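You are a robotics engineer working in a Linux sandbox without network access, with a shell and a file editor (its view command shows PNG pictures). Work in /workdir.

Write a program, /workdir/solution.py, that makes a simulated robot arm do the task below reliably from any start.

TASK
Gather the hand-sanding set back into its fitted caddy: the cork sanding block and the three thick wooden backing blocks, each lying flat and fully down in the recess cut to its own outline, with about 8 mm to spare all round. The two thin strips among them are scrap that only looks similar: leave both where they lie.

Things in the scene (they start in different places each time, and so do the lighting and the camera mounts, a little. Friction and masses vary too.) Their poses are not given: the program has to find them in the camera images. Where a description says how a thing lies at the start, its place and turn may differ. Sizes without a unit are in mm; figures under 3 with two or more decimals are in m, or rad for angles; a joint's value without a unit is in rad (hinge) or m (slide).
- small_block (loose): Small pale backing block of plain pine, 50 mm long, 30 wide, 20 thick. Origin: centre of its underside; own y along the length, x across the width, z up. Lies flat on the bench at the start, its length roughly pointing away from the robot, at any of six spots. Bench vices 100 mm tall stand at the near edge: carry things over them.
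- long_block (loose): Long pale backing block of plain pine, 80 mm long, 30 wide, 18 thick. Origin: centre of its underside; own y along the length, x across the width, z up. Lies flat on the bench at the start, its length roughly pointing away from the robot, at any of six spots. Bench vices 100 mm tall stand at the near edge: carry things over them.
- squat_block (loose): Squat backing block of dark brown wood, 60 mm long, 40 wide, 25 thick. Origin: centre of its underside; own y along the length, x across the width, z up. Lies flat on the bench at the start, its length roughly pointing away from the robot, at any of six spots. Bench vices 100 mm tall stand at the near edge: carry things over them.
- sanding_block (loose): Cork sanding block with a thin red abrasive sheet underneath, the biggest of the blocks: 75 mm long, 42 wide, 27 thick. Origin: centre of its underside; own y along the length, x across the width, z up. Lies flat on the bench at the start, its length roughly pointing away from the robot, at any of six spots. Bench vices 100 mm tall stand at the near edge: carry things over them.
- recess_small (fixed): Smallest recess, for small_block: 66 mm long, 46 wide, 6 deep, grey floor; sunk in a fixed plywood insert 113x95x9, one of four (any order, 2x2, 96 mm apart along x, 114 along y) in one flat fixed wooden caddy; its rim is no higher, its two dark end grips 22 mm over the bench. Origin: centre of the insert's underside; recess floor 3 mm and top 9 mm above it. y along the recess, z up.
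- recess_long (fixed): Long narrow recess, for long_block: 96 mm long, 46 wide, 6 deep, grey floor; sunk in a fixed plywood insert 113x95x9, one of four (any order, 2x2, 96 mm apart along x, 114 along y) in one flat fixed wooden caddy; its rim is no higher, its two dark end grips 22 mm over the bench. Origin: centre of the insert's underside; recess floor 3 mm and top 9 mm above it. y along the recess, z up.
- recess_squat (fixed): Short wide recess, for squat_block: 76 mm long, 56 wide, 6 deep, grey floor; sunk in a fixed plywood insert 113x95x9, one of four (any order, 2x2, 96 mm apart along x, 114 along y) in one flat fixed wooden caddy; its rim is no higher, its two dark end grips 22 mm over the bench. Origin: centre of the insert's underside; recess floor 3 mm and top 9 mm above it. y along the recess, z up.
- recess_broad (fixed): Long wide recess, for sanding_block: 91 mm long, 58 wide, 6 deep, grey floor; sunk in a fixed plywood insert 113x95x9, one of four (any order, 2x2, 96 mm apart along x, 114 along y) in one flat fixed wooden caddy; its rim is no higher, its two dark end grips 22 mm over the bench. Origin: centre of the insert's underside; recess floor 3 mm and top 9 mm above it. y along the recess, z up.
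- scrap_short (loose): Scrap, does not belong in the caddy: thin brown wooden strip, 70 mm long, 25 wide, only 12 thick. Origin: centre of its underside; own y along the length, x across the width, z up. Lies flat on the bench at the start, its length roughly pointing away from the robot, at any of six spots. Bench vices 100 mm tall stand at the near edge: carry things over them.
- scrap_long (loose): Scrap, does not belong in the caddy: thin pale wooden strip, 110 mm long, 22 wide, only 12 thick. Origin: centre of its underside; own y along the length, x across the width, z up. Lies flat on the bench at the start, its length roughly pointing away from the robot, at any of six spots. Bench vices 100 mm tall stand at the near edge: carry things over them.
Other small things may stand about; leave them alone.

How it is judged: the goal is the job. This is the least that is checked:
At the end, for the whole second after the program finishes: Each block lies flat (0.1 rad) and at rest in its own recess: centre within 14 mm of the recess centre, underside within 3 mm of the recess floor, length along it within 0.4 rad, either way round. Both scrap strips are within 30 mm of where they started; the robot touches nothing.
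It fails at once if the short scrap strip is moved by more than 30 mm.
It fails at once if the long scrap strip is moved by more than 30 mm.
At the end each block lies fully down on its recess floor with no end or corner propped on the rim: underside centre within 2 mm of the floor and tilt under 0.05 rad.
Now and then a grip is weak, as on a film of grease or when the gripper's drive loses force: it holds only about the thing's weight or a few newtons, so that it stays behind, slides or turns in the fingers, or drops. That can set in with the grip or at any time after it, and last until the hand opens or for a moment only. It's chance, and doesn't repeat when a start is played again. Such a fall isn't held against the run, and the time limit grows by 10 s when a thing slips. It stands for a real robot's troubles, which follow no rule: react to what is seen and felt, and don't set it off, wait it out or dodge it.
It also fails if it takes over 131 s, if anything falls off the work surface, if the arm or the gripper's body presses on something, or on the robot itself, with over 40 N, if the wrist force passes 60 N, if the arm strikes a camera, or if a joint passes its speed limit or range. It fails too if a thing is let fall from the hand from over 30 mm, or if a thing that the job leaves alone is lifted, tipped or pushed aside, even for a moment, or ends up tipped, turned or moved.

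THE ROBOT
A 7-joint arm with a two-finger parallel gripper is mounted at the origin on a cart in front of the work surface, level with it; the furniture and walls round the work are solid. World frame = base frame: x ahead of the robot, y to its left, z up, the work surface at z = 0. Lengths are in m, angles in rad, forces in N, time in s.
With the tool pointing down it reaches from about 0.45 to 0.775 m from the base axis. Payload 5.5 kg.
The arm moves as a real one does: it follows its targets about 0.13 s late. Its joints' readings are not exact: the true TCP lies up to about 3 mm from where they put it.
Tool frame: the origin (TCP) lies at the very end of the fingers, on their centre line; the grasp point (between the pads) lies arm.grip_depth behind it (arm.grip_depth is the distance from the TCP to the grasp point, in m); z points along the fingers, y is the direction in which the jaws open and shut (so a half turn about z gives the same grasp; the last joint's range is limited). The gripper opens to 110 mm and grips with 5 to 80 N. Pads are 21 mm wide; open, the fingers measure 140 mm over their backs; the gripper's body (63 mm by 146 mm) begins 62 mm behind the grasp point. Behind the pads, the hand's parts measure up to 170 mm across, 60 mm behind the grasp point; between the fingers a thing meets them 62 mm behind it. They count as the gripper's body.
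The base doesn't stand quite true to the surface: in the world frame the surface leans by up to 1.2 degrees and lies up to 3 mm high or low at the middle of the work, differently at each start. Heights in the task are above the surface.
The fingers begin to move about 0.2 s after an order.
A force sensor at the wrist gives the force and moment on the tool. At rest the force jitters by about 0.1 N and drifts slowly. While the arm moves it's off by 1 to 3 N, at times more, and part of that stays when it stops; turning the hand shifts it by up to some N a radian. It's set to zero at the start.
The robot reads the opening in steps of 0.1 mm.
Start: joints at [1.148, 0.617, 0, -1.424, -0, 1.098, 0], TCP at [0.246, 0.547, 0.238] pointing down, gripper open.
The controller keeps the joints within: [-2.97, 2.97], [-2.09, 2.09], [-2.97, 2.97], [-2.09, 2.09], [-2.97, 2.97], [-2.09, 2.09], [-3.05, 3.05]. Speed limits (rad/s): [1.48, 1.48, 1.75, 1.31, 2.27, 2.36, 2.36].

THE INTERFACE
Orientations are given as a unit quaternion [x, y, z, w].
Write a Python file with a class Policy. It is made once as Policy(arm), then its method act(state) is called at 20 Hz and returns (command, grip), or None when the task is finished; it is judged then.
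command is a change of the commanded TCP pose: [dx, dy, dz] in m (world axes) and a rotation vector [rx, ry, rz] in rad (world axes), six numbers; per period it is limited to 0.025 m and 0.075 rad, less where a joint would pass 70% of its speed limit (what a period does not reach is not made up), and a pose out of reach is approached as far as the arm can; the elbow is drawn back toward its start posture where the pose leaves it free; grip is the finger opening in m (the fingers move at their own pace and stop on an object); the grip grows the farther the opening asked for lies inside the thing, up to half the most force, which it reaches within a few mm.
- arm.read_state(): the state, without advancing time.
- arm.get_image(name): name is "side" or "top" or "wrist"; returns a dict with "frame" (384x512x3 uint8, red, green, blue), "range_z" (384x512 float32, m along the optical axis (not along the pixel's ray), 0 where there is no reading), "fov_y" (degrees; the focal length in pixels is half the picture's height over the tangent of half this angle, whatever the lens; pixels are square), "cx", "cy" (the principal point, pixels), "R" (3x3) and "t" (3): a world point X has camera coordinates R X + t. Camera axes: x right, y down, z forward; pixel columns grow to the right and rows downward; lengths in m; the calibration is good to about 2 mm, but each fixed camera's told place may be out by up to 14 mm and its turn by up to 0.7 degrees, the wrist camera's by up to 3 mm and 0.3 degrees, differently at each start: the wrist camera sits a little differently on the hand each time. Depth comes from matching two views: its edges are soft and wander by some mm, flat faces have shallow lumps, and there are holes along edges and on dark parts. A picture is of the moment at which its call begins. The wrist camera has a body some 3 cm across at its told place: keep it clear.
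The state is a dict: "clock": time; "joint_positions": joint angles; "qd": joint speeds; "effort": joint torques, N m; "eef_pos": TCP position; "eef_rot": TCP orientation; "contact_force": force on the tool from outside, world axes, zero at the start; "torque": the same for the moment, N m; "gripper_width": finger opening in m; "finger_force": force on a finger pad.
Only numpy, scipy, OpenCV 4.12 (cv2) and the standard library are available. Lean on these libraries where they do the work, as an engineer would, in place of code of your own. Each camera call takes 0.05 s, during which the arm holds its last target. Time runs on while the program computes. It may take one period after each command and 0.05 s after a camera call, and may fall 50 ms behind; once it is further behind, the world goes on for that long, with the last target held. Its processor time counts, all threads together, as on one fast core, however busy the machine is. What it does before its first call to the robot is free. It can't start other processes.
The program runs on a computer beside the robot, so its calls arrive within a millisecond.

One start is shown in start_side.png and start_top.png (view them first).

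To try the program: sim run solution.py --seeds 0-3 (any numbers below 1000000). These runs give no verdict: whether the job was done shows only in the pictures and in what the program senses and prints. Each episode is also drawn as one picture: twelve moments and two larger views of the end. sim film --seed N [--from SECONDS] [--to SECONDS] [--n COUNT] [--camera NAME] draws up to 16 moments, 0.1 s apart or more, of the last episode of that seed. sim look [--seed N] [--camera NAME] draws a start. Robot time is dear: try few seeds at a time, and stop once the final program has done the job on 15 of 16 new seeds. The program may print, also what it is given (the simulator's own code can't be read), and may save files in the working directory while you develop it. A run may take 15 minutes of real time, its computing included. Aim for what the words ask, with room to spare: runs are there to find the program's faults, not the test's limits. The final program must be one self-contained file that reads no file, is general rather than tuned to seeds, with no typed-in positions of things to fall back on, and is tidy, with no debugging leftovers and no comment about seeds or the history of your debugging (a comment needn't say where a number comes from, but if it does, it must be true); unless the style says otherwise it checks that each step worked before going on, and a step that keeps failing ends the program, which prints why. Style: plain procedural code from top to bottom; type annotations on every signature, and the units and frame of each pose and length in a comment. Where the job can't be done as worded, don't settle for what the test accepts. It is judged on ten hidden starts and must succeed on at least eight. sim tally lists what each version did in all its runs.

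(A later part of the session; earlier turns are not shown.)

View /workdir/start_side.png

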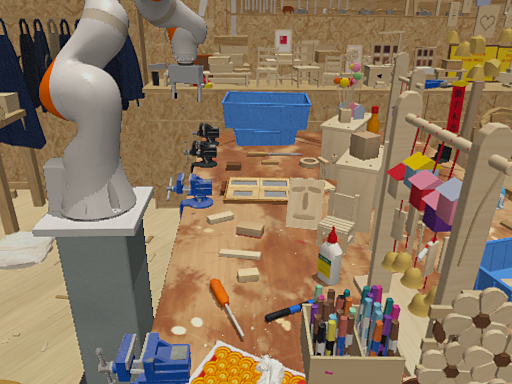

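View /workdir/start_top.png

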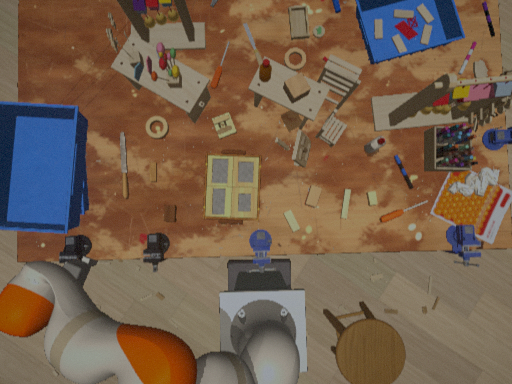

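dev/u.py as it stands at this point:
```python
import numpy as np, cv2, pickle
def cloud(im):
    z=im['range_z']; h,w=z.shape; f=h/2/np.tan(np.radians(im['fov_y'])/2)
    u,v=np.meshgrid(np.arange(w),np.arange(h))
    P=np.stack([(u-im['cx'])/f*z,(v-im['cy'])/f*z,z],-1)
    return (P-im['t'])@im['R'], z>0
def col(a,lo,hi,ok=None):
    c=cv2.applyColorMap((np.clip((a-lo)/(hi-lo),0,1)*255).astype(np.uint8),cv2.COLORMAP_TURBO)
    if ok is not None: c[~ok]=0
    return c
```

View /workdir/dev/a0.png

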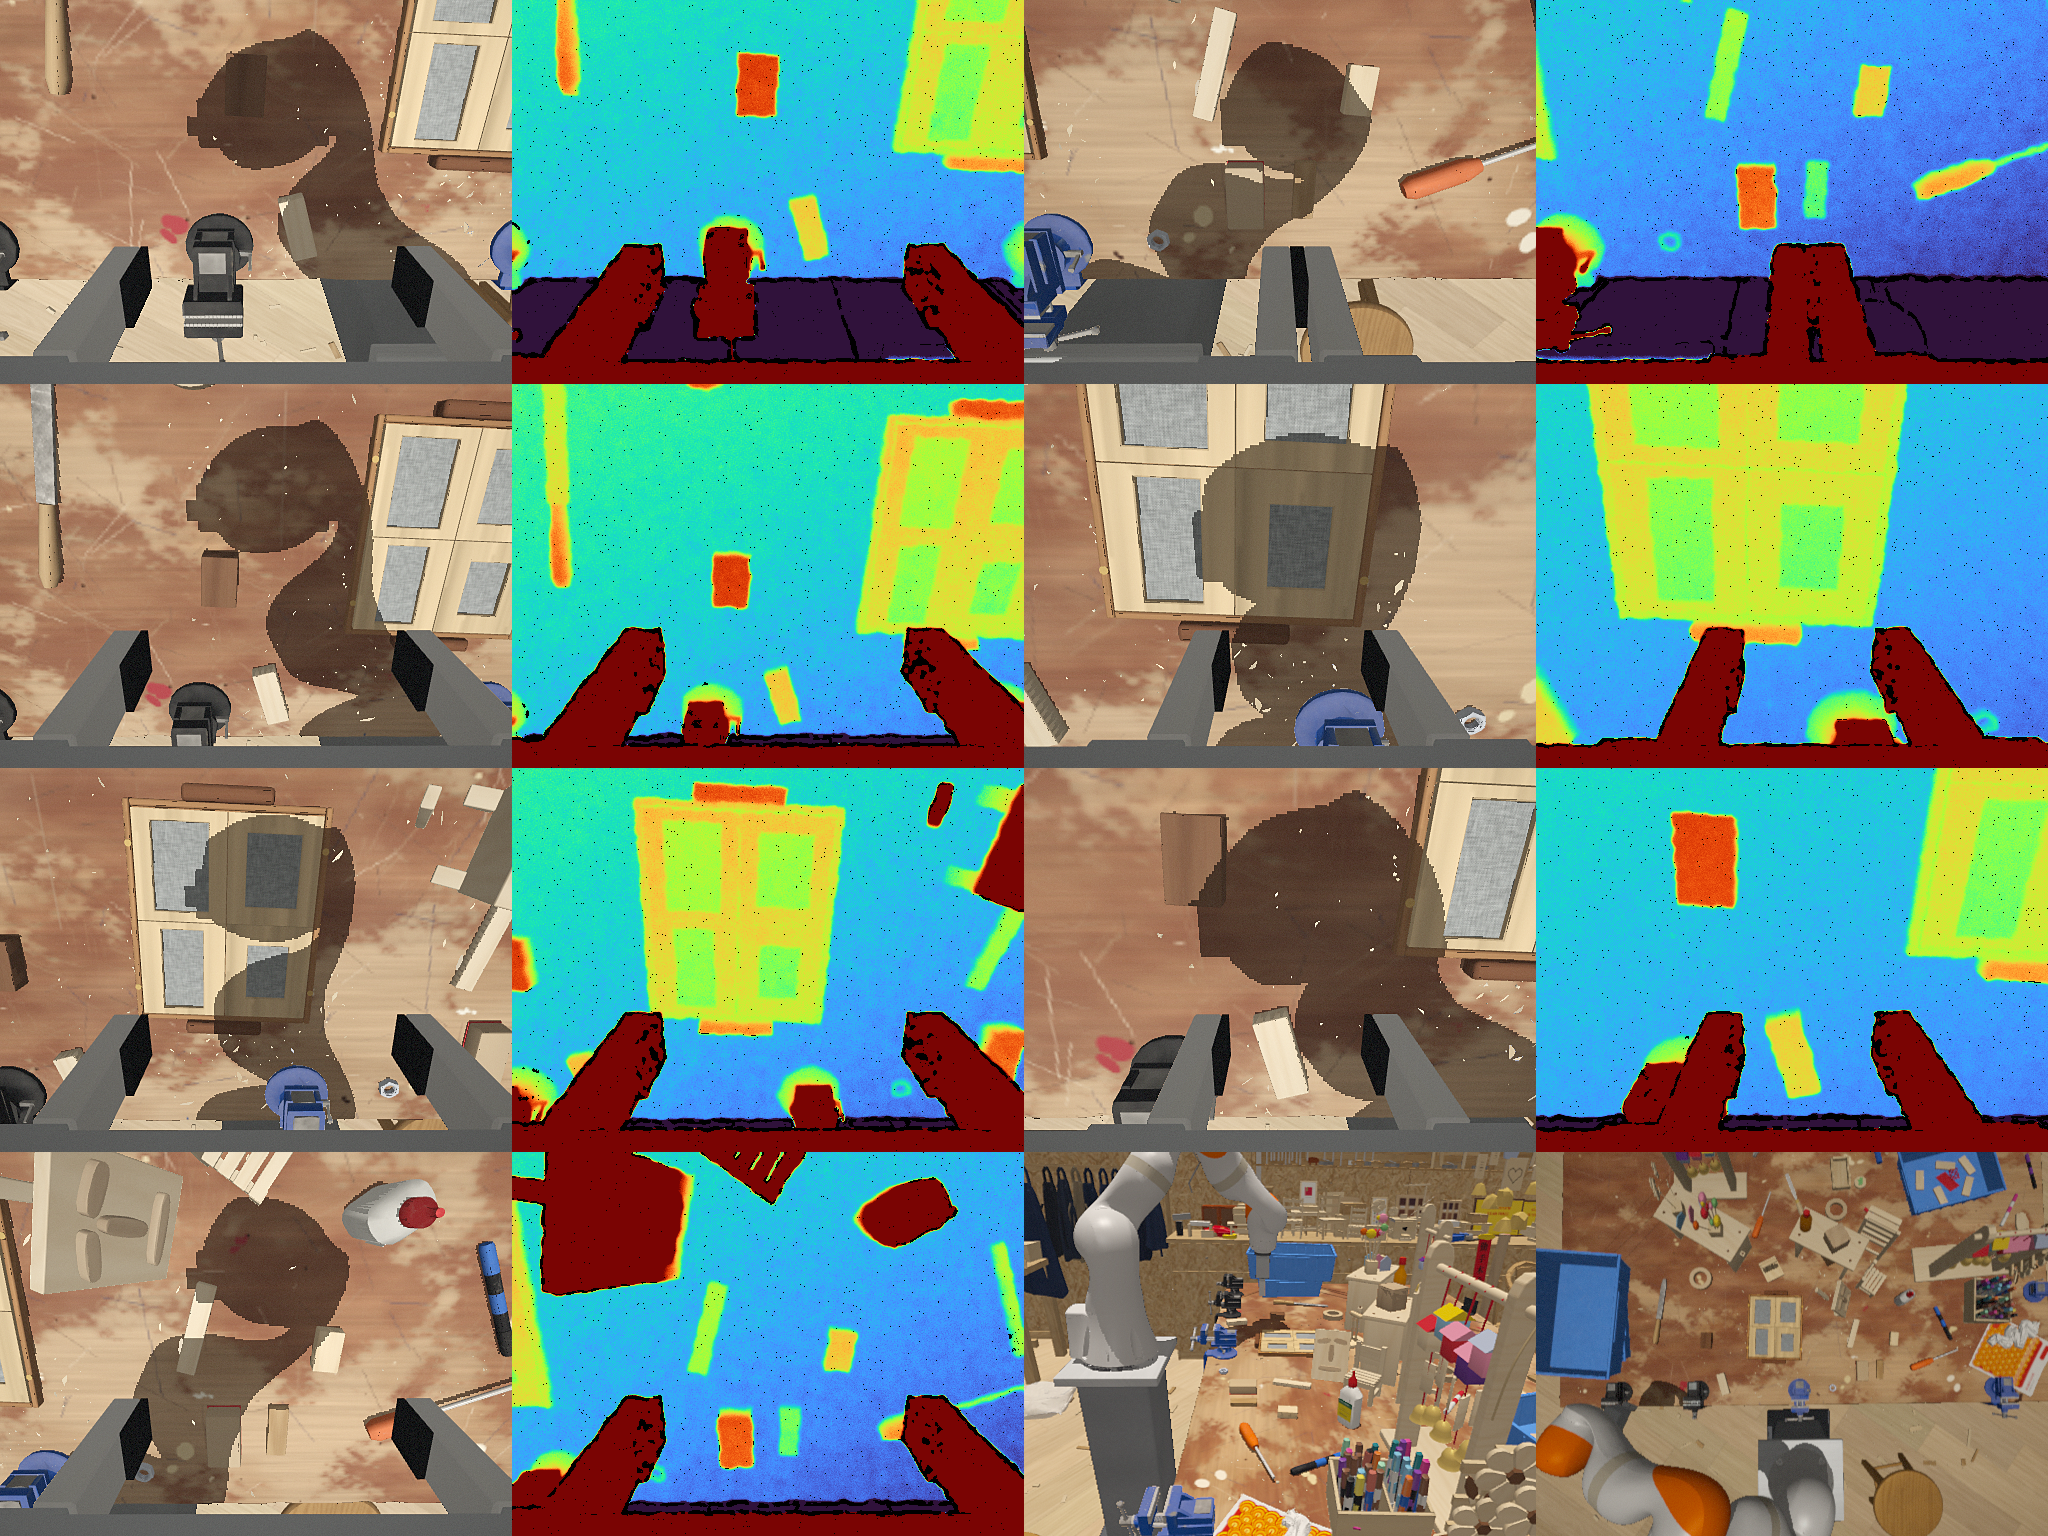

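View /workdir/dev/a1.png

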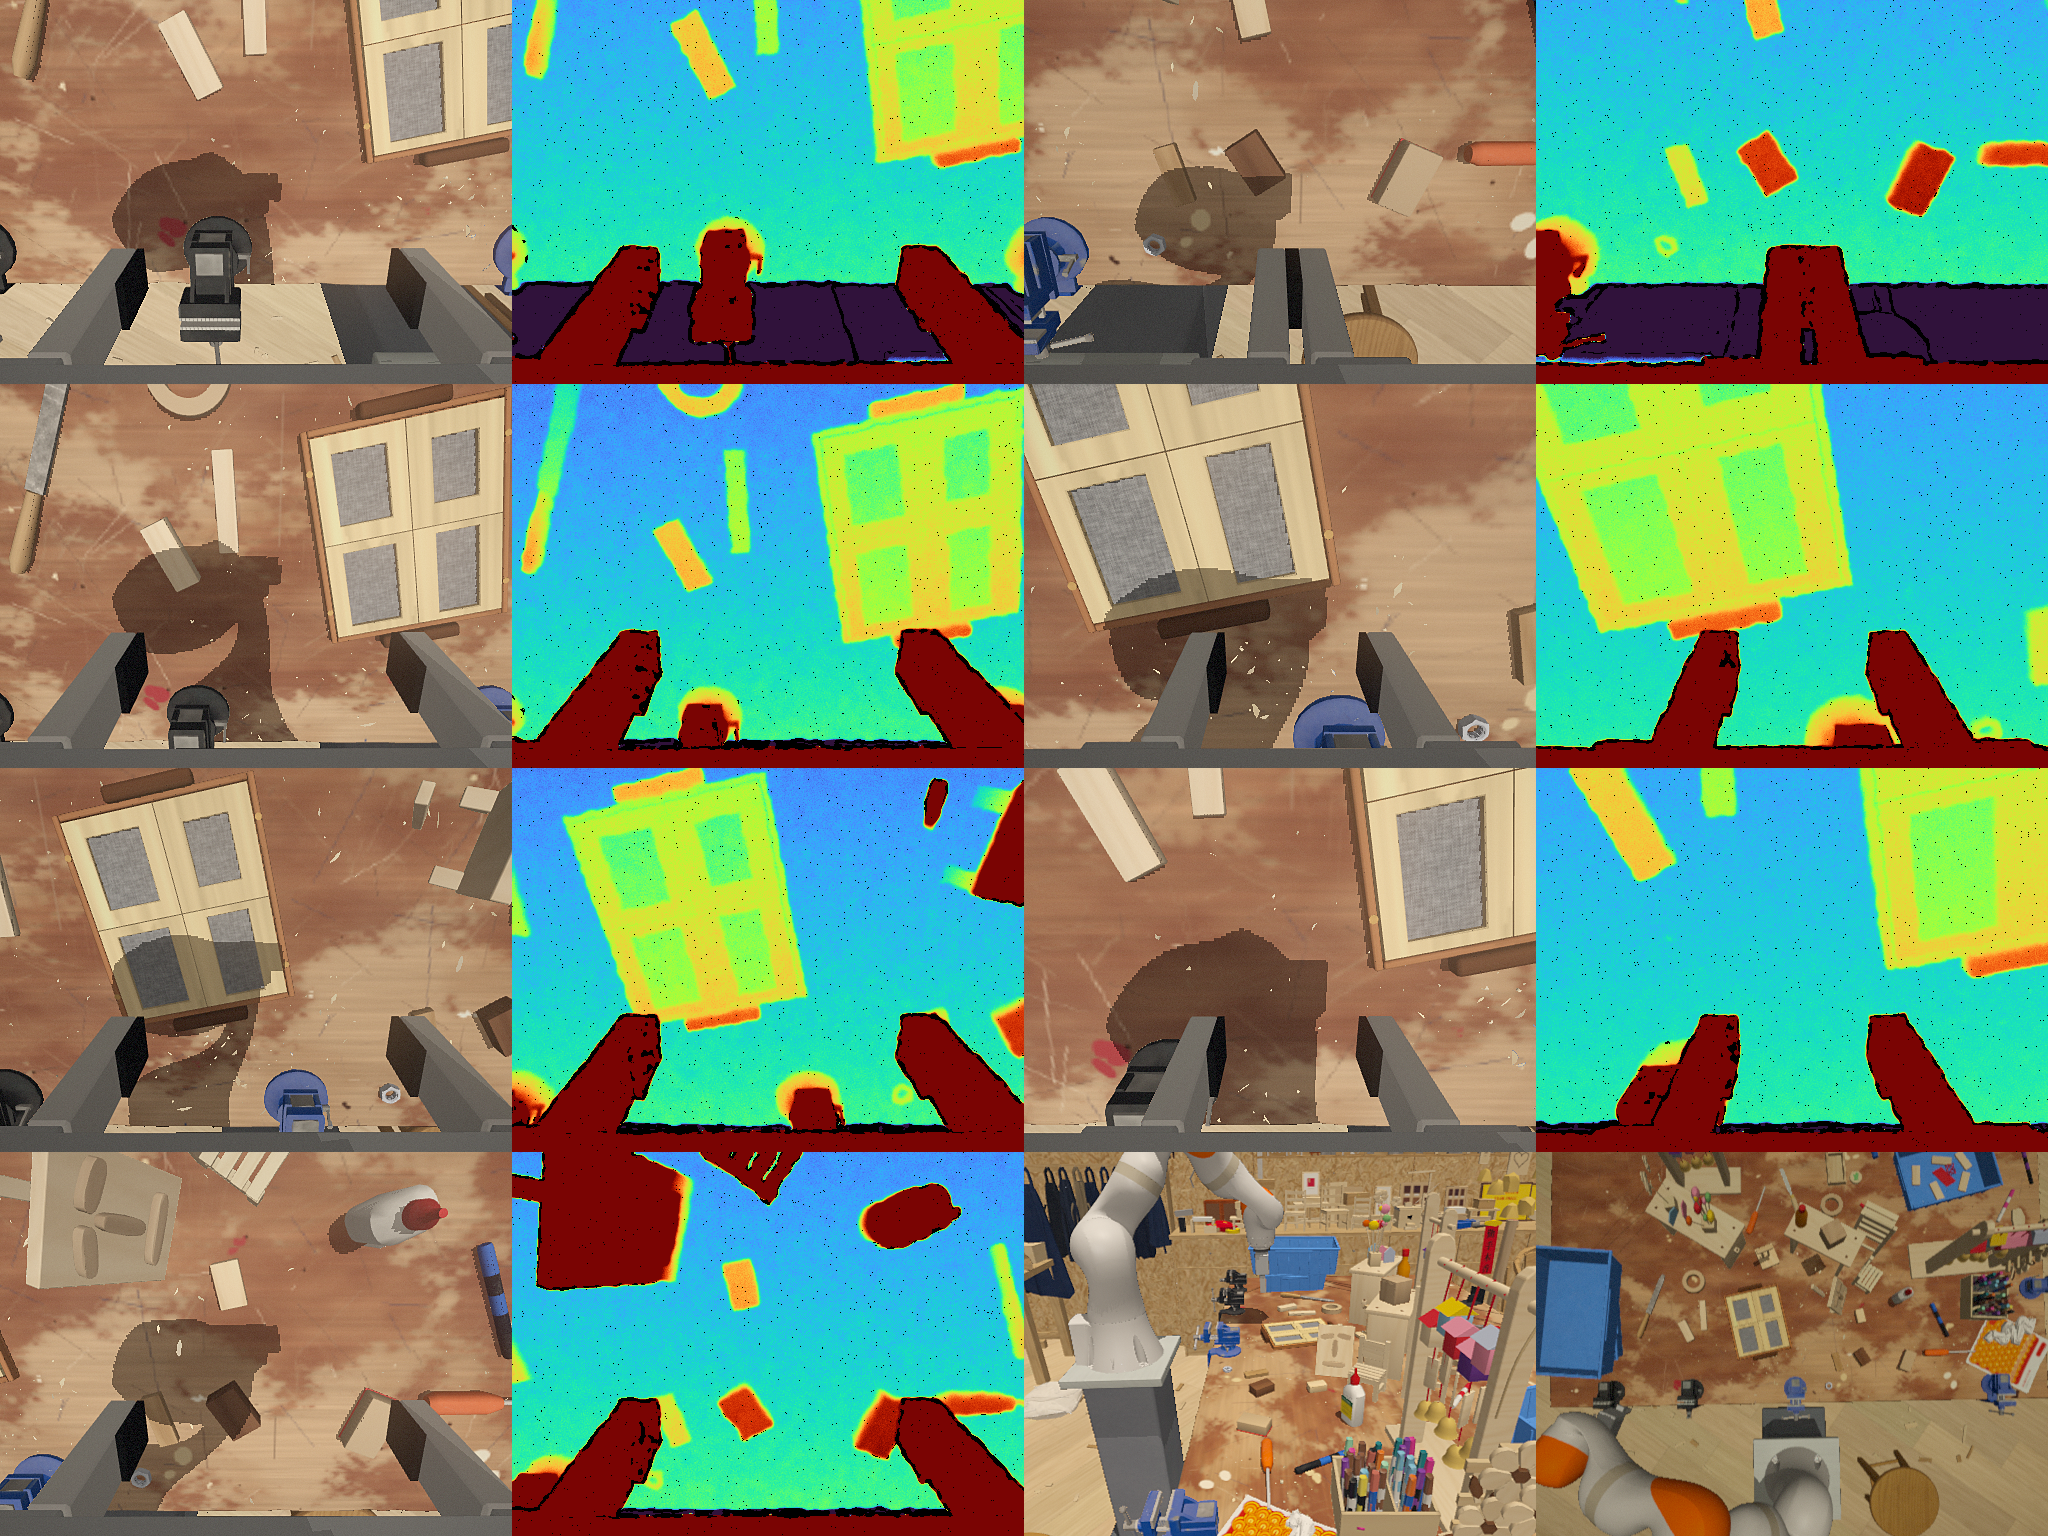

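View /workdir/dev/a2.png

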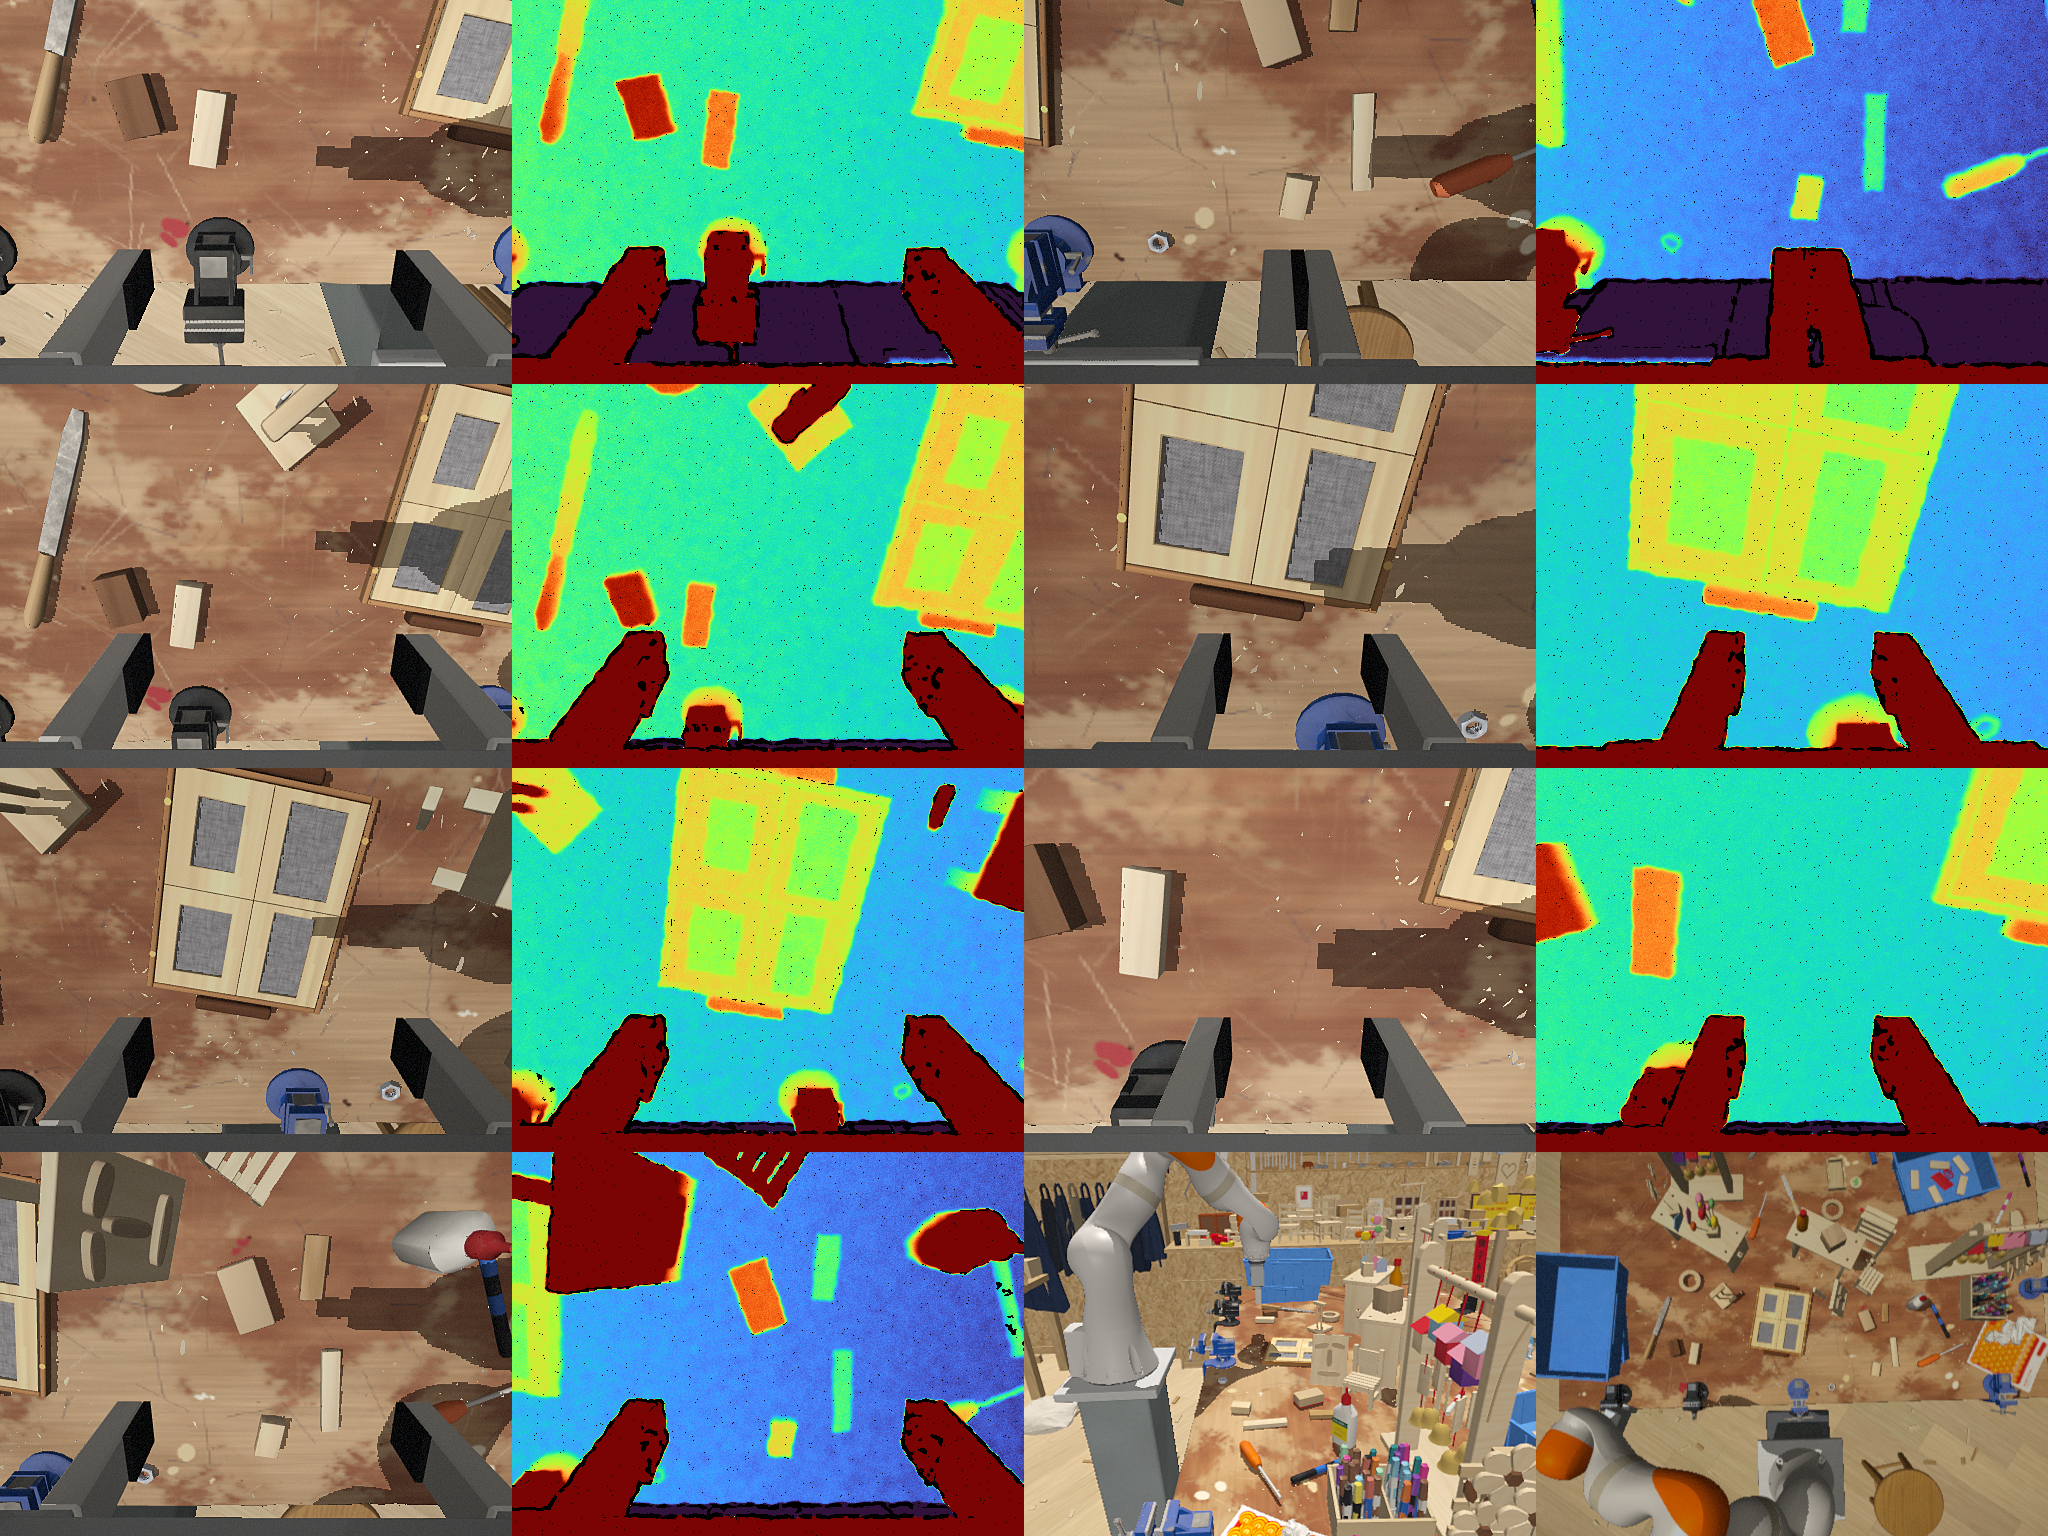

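```bash
cd /workdir; for s in $(seq 10 33); do sim look --seed $s --camera top >/dev/null; done; cd dev; cat > v2.py <<'E'
from u import *
import glob,re
from scipy.spatial.transform import Rotation as Rot
fs=sorted(glob.glob('../pics/look_*.png'),key=lambda f:int(re.findall(r'\d+',f)[-1]))[-24:]
ims=[cv2.resize(cv2.imread(f)[95:265,95:430],None,fx=1.5,fy=1.5,interpolation=cv2.INTER_CUBIC) for f in fs]
cv2.imwrite('a.png',np.vstack([np.hstack(ims[i*4:i*4+4]) for i in range(6)]))
out=[]
for fn in sorted(glob.glob('s1_*.pkl')):
    top,side,D,log=pickle.load(open(fn,'rb'))
    row=[]
    for k in (0,4,5):
        st,im,_=D[k]; W,ok=cloud(im); R=Rot.from_quat(st['eef_rot']).as_matrix()
        T=(W[ok]-st['eef_pos'])@R; T=T[T[:,2]<0.02]
        print(k,'cam',((-im['R'].T@im['t']-st['eef_pos'])@R).round(4),st['gripper_width'],(im['R']@R).round(4)[2])
        c=np.zeros((400,900,3),np.uint8)
        for p in T:
            cv2.circle(c,(int(300+p[1]*3000),int(340+p[2]*3000)),0,(255,255,255)); cv2.circle(c,(int(780+p[0]*3000),int(340+p[2]*3000)),0,(255,255,255))
        for i in range(-10,11): cv2.line(c,(300+i*30,340),(300+i*30,350),(0,0,255)); cv2.line(c,(0,340+i*30),(10,340+i*30),(0,0,255))
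        for i in range(-4,4): cv2.line(c,(780+i*30,340),(780+i*30,350+10*(i==0)),(0,255,0))
        row.append(c)
    out.append(np.vstack(row))
cv2.imwrite('b.png',np.hstack(out[:2]))
E
python3 v2.py
```

View /workdir/dev/a.png

View /workdir/dev/b.png

View /workdir/pics/film_4_3.png

```text
0 cam [-0.0849  0.0092 -0.1387] 0.11001000000000001 [ 3.281e-01 -5.000e-04  9.446e-01]
4 cam [-0.0849  0.0092 -0.1387] 0.000456 [ 3.281e-01 -6.000e-04  9.446e-01]
5 cam [-0.0849  0.0092 -0.1387] 0.059964 [ 3.281e-01 -6.000e-04  9.446e-01]
0 cam [-0.0849  0.0092 -0.1387] 0.11001000000000001 [ 3.281e-01 -6.000e-04  9.446e-01]
4 cam [-0.0849  0.0092 -0.1387] 0.000456 [ 3.281e-01 -6.000e-04  9.446e-01]
5 cam [-0.0849  0.0092 -0.1387] 0.059964 [ 3.281e-01 -6.000e-04  9.446e-01]
0 cam [-0.0849  0.0091 -0.1386] 0.11001000000000001 [ 3.281e-01 -7.000e-04  9.446e-01]
4 cam [-0.0849  0.0092 -0.1387] 0.000456 [ 3.280e-01 -6.000e-04  9.447e-01]
5 cam [-0.0849  0.0092 -0.1387] 0.059964 [ 3.281e-01 -6.000e-04  9.446e-01]
```

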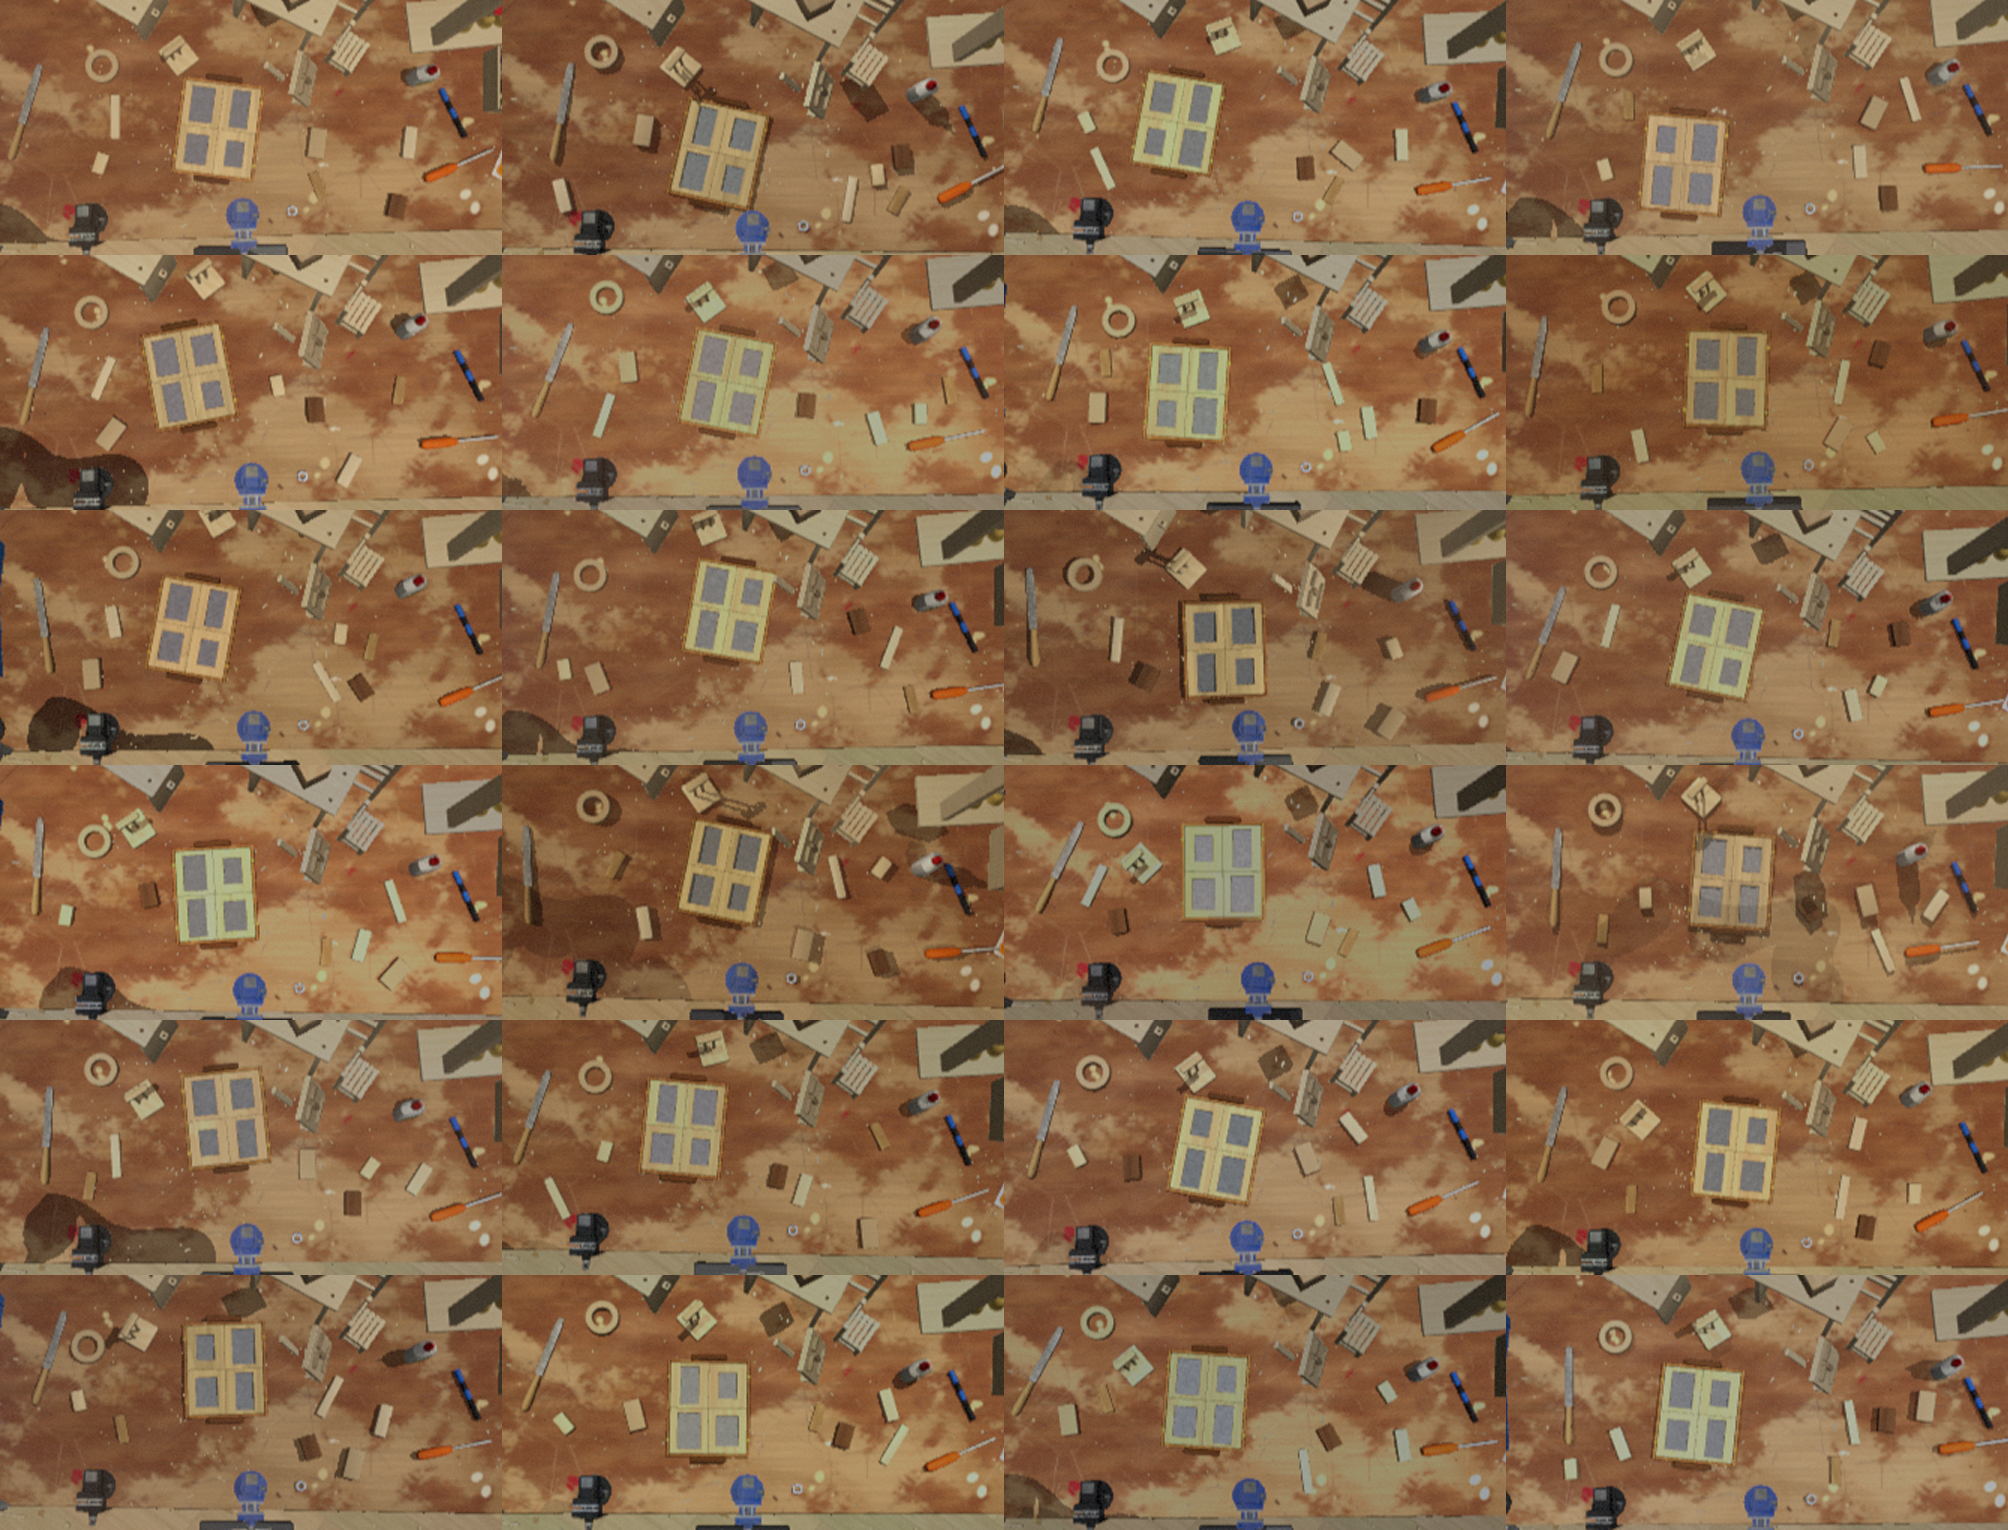

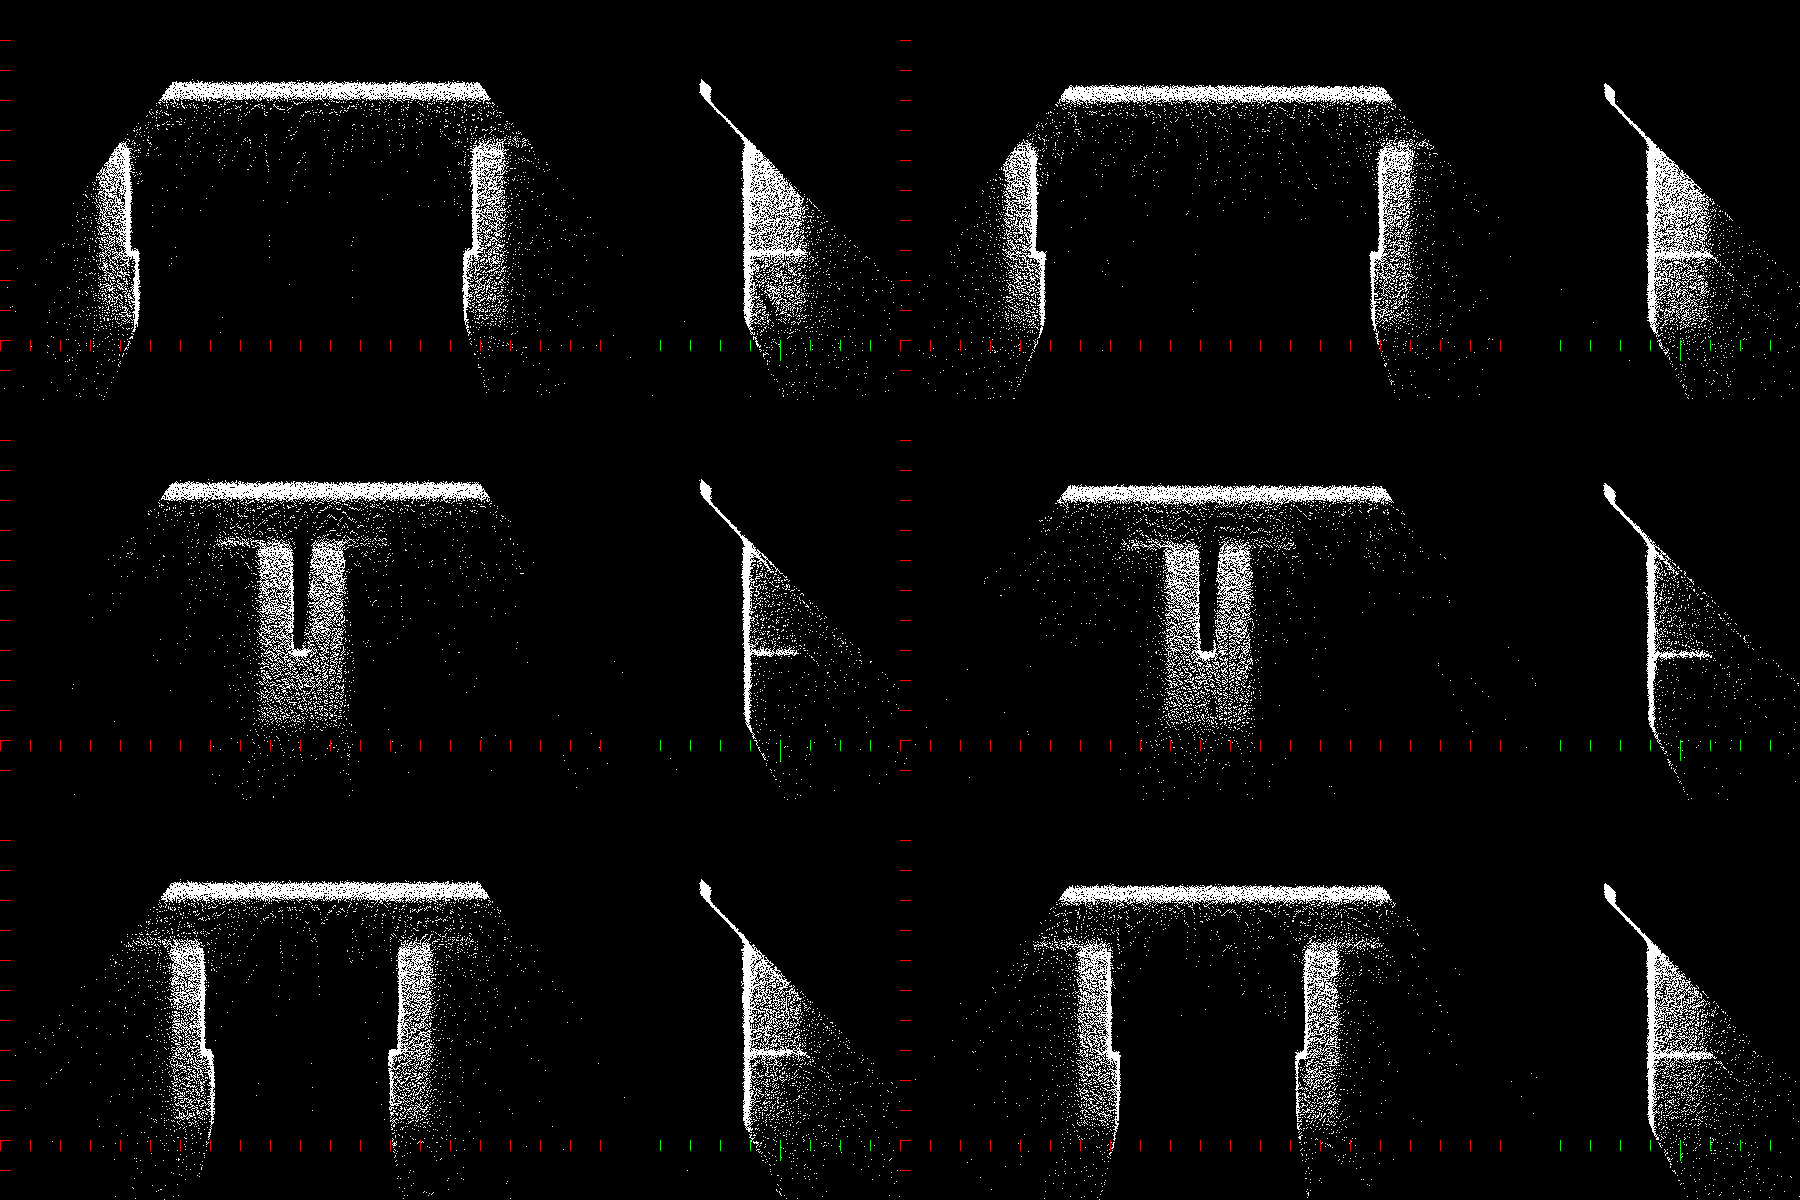

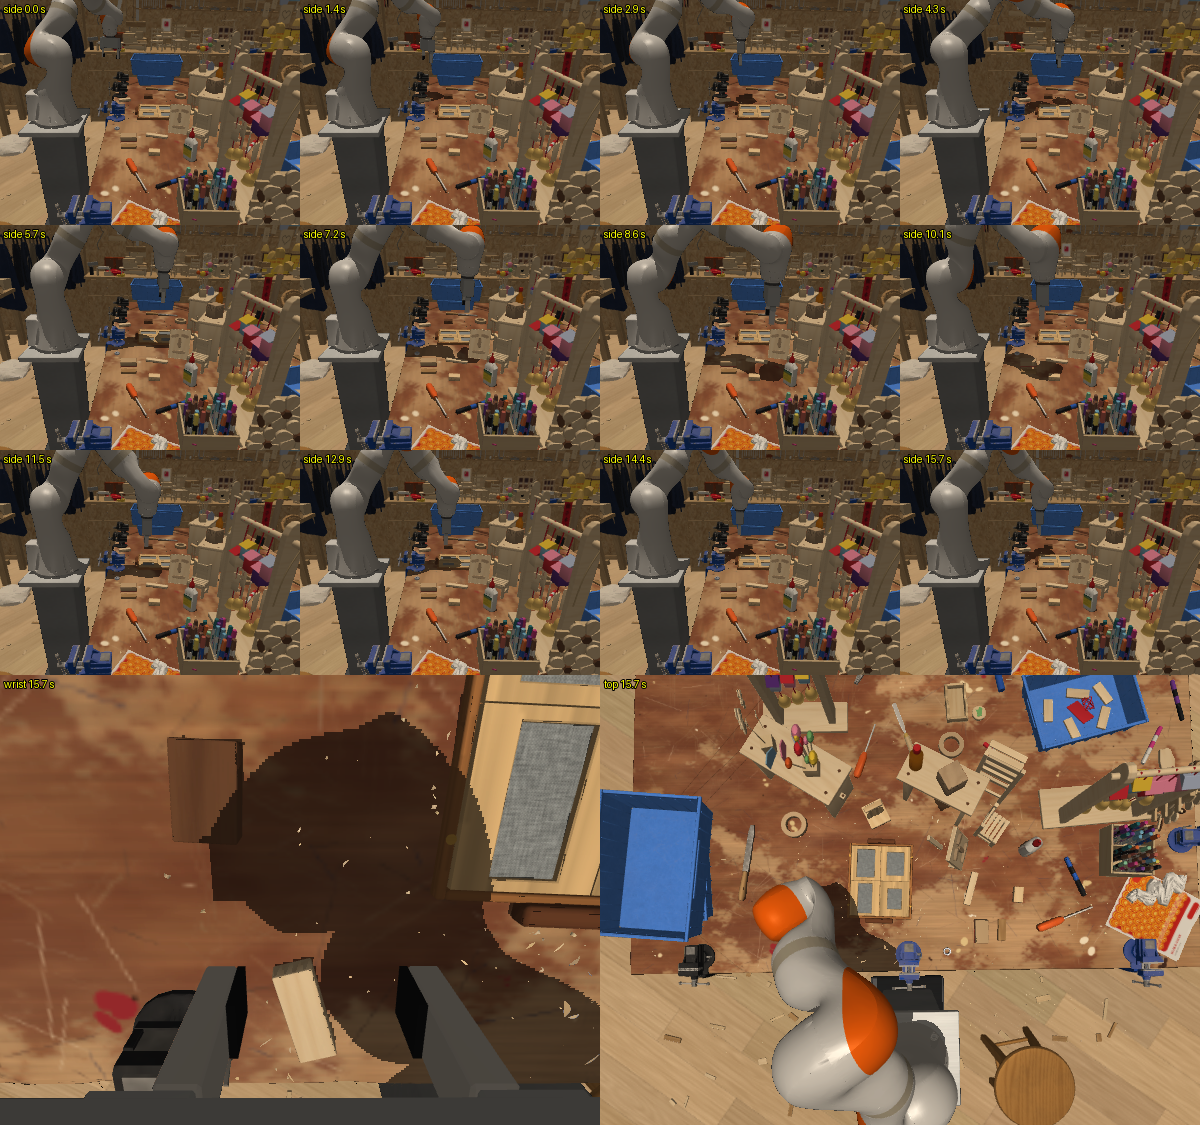

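```bash
cd /workdir/dev; cat > v3.py <<'E'
from u import *
import glob
from scipy.spatial.transform import Rotation as Rot
np.set_printoptions(suppress=True,linewidth=200)
for fn in sorted(glob.glob('s1_*.pkl')):
    top,side,D,log=pickle.load(open(fn,'rb'))
    for k in (0,1,5):
        st,im,_=D[k]; W,ok=cloud(im); R=Rot.from_quat(st['eef_rot']).as_matrix(); w=st['gripper_width']/2
        T=(W[ok]-st['eef_pos'])@R; x,y,z=T.T
        sh=(z>-0.052)&(z<-0.036)
        fr=sh&(abs(y)>w+0.006)&(abs(y)<w+0.011)&(x<0)
        inn=sh&(abs(x+0.002)<0.004)&(abs(abs(y)-w)<0.008)
        pt=(abs(z+0.029)<0.005)&(abs(x+0.002)<0.004)&(abs(abs(y)-w-0.001)<0.001)
        print(fn,k,(np.array([np.median(x[fr&(y>0)]),np.median(x[fr&(y<0)]),np.median(y[inn&(y>0)])-w,np.median(y[inn&(y<0)])+w,np.median(z[pt])])*1000).round(1))
    for k in range(7):
        st,im,im2=D[k]; W,ok=cloud(im); P=W[ok]; P=P[abs(P[:,2])<0.03]
        A=np.c_[P[:,0]-.55,P[:,1],np.ones(len(P))]; m=abs(P[:,2]-np.median(P[:,2]))<0.006
        for t in (.005,.004,.003,.002,.002):
            c=np.linalg.lstsq(A[m],P[m,2],rcond=None)[0]; r=P[:,2]-A@c; m=abs(r)<t
        o=(im['range_z']>0.25)&(im2['range_z']>0)
        print(k,(c*1000).round(1),r[m].std().round(5), np.median(abs(im['range_z']-im2['range_z'])[o]).round(5))
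        if k==2: print(np.histogram(r*1000,np.arange(4.5,25))[0])
W,ok=cloud(top); P=W[ok]
H=np.zeros((16,27))
i=((P[:,0]-0.225)/0.05).astype(int); j=((0.675-P[:,1])/0.05).astype(int); m=(i>=0)&(i<16)&(j>=0)&(j<27)
np.maximum.at(H,(i[m],j[m]),P[m,2]); print('   ',np.arange(65,-66,-5)); 
for i in range(15,-1,-1): print(25+5*i,' ',' '.join('%3d'%v for v in H[i]*100))
E
python3 v3.py
```

```text
s1_1978.pkl 0 [-11.2 -11.2   3.4  -2.2 -28.9]
s1_1978.pkl 1 [-11.1 -11.3   3.3  -2.2 -28.9]
s1_1978.pkl 5 [-11.2 -11.2   3.2  -2.4 -29. ]
0 [15.8  6.3  1. ] 0.0008 0.00089
1 [15.5  6.4  1.6] 0.00079 0.00081
2 [15.3  7.2  1.6] 0.00079 0.00083
[ 691  670  853 2697 6459 5494 2841 2814 4145 7937 9856 4391  953  452  377  499  796  907  517  392]
3 [15.3  8.2  2.5] 0.0008 0.00085
4 [15.7  8.6  1.9] 0.0008 0.00091
5 [14.9  6.8  1. ] 0.00069 0.00071
6 [15.5  5.6  1. ] 0.00069 0.00071
s1_3667.pkl 0 [ -9.7  -9.8   5.5  -0.4 -30.5]
s1_3667.pkl 1 [ -9.7  -9.8   5.5  -0.3 -30.6]
s1_3667.pkl 5 [ -9.7  -9.6   5.4  -0.2 -30. ]
0 [-20.8  -1.4   1.7] 0.00079 0.00088
1 [-20.9  -1.4   2.3] 0.00079 0.00081
2 [-21.3  -0.6   2. ] 0.00079 0.00082
[  620   635   809  2545  6104  5257  2680  2352  3637  7950 10385  4948   940   327   330   408   737   904   445   291]
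3 [-21.2   0.4   2.6] 0.00079 0.00083
4 [-20.9   0.7   2. ] 0.00079 0.0009
5 [-21.6  -1.    1.4] 0.00069 0.0007
6 [-20.9  -2.2   1.7] 0.00068 0.0007
s1_3999.pkl 0 [ -8.9  -8.6   2.8  -2.5 -27.4]
s1_3999.pkl 1 [ -8.9  -8.5   2.9  -2.5 -27.4]
s1_3999.pkl 5 [ -8.7  -8.7   2.9  -2.6 -27.5]
0 [0.8 9.8 2.4] 0.00079 0.00088
1 [0.8 9.7 2.7] 0.00079 0.00081
2 [ 0.5 10.6  1.5] 0.00079 0.00082
[  539   547   768  2580  6290  5785  3373  3831  4928  8608 10534  5007   946   300   283   359   508   540   270   103]
3 [ 0.8 11.6  0.8] 0.00079 0.00085
4 [ 0.8 12.   0.5] 0.00079 0.00091
5 [-0.  10.1  1. ] 0.00068 0.0007
6 [0.7 9.1 2.1] 0.00069 0.00071
    [ 65  60  55  50  45  40  35  30  25  20  15  10   5   0  -5 -10 -15 -20 -25 -30 -35 -40 -45 -50 -55 -60 -65]
100     2   2   6  23  29  35  24  28   5   6   3   2   1   6   5   9   4   2  16  14   8   4   7   7   6   0   0
95     2   2   2   6  24  46  27  38  41  21   5   1   2  23  24  20   5   4  21  18  17   3   0   0   0   0   9
90     4   2   2   2  23  46  28  38  44  23  23   1   5  33  34  23  26  29  29  20  20   4   0   1   3  12   5
85    20   2   2   2   2   2  24  38  39  22  21   1   1  23  29  28  28  22  29  29  24   1   2   5  16  32  34
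80    23  22   2   2   3   3   3  21  23  23   1   1   1   1  22  28  28  21  11   6   3   0   2  46  44  42  42
75    14  22   2   2   3   3   3   7   4   1   2   2   3   3   4   4  21  21  12   7   2   1   2  46  44  35  34
70    16  22   2   2   1   2   3  12  12   2   3   3   3   3  11   9  14   7   7   6   0   1   8   5   0   7  13
65    19  23   2   2   1   2   2   2   2   1   2   2   3   2   2  13  15   6   3   1   2   8  12   4   0   6  12
60    19  23   3   2   1   2   1   1   1   1   3   3   2   2   2   1   5   1   3   2   1   0   0   0   1   7  13
55    21  22   3   4   4   3   2   1   1   2   2   3   2   2   2   0   0   1   2   2   0   0   0   0   0   0   0
50    21  23   3   4   4   3   2   2   1   2   3   2   3   2   1   1   1   0   0   0   1   0   0   0   0   0   0
45    21  22   2   2   2   3   1   1   1   1   1   2   3   1   1   1   0   0   1   2   1   1   2   2   1   0   0
40    22  22   2   1   3   8   7   1   1   1   1   1   4   9   2   1   1   0   1   2   0   0   1   2   0   0   1
35    27  51  57  58  56  11  11   1   1   1   1   1   9  10   4   0   0   0   0   0   0   0   0   0   0   0   0
30    28  59  60  59  62  61  11   1   1   1   1   1   9  10   3   1   0   0   0   0   0   0   0   0   0   0   0
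25    10  61  61  60  67  69  71  73  76  76  75   0   0   9   0   0   0   0   0   0   0   0   0   0   0   0   0
```

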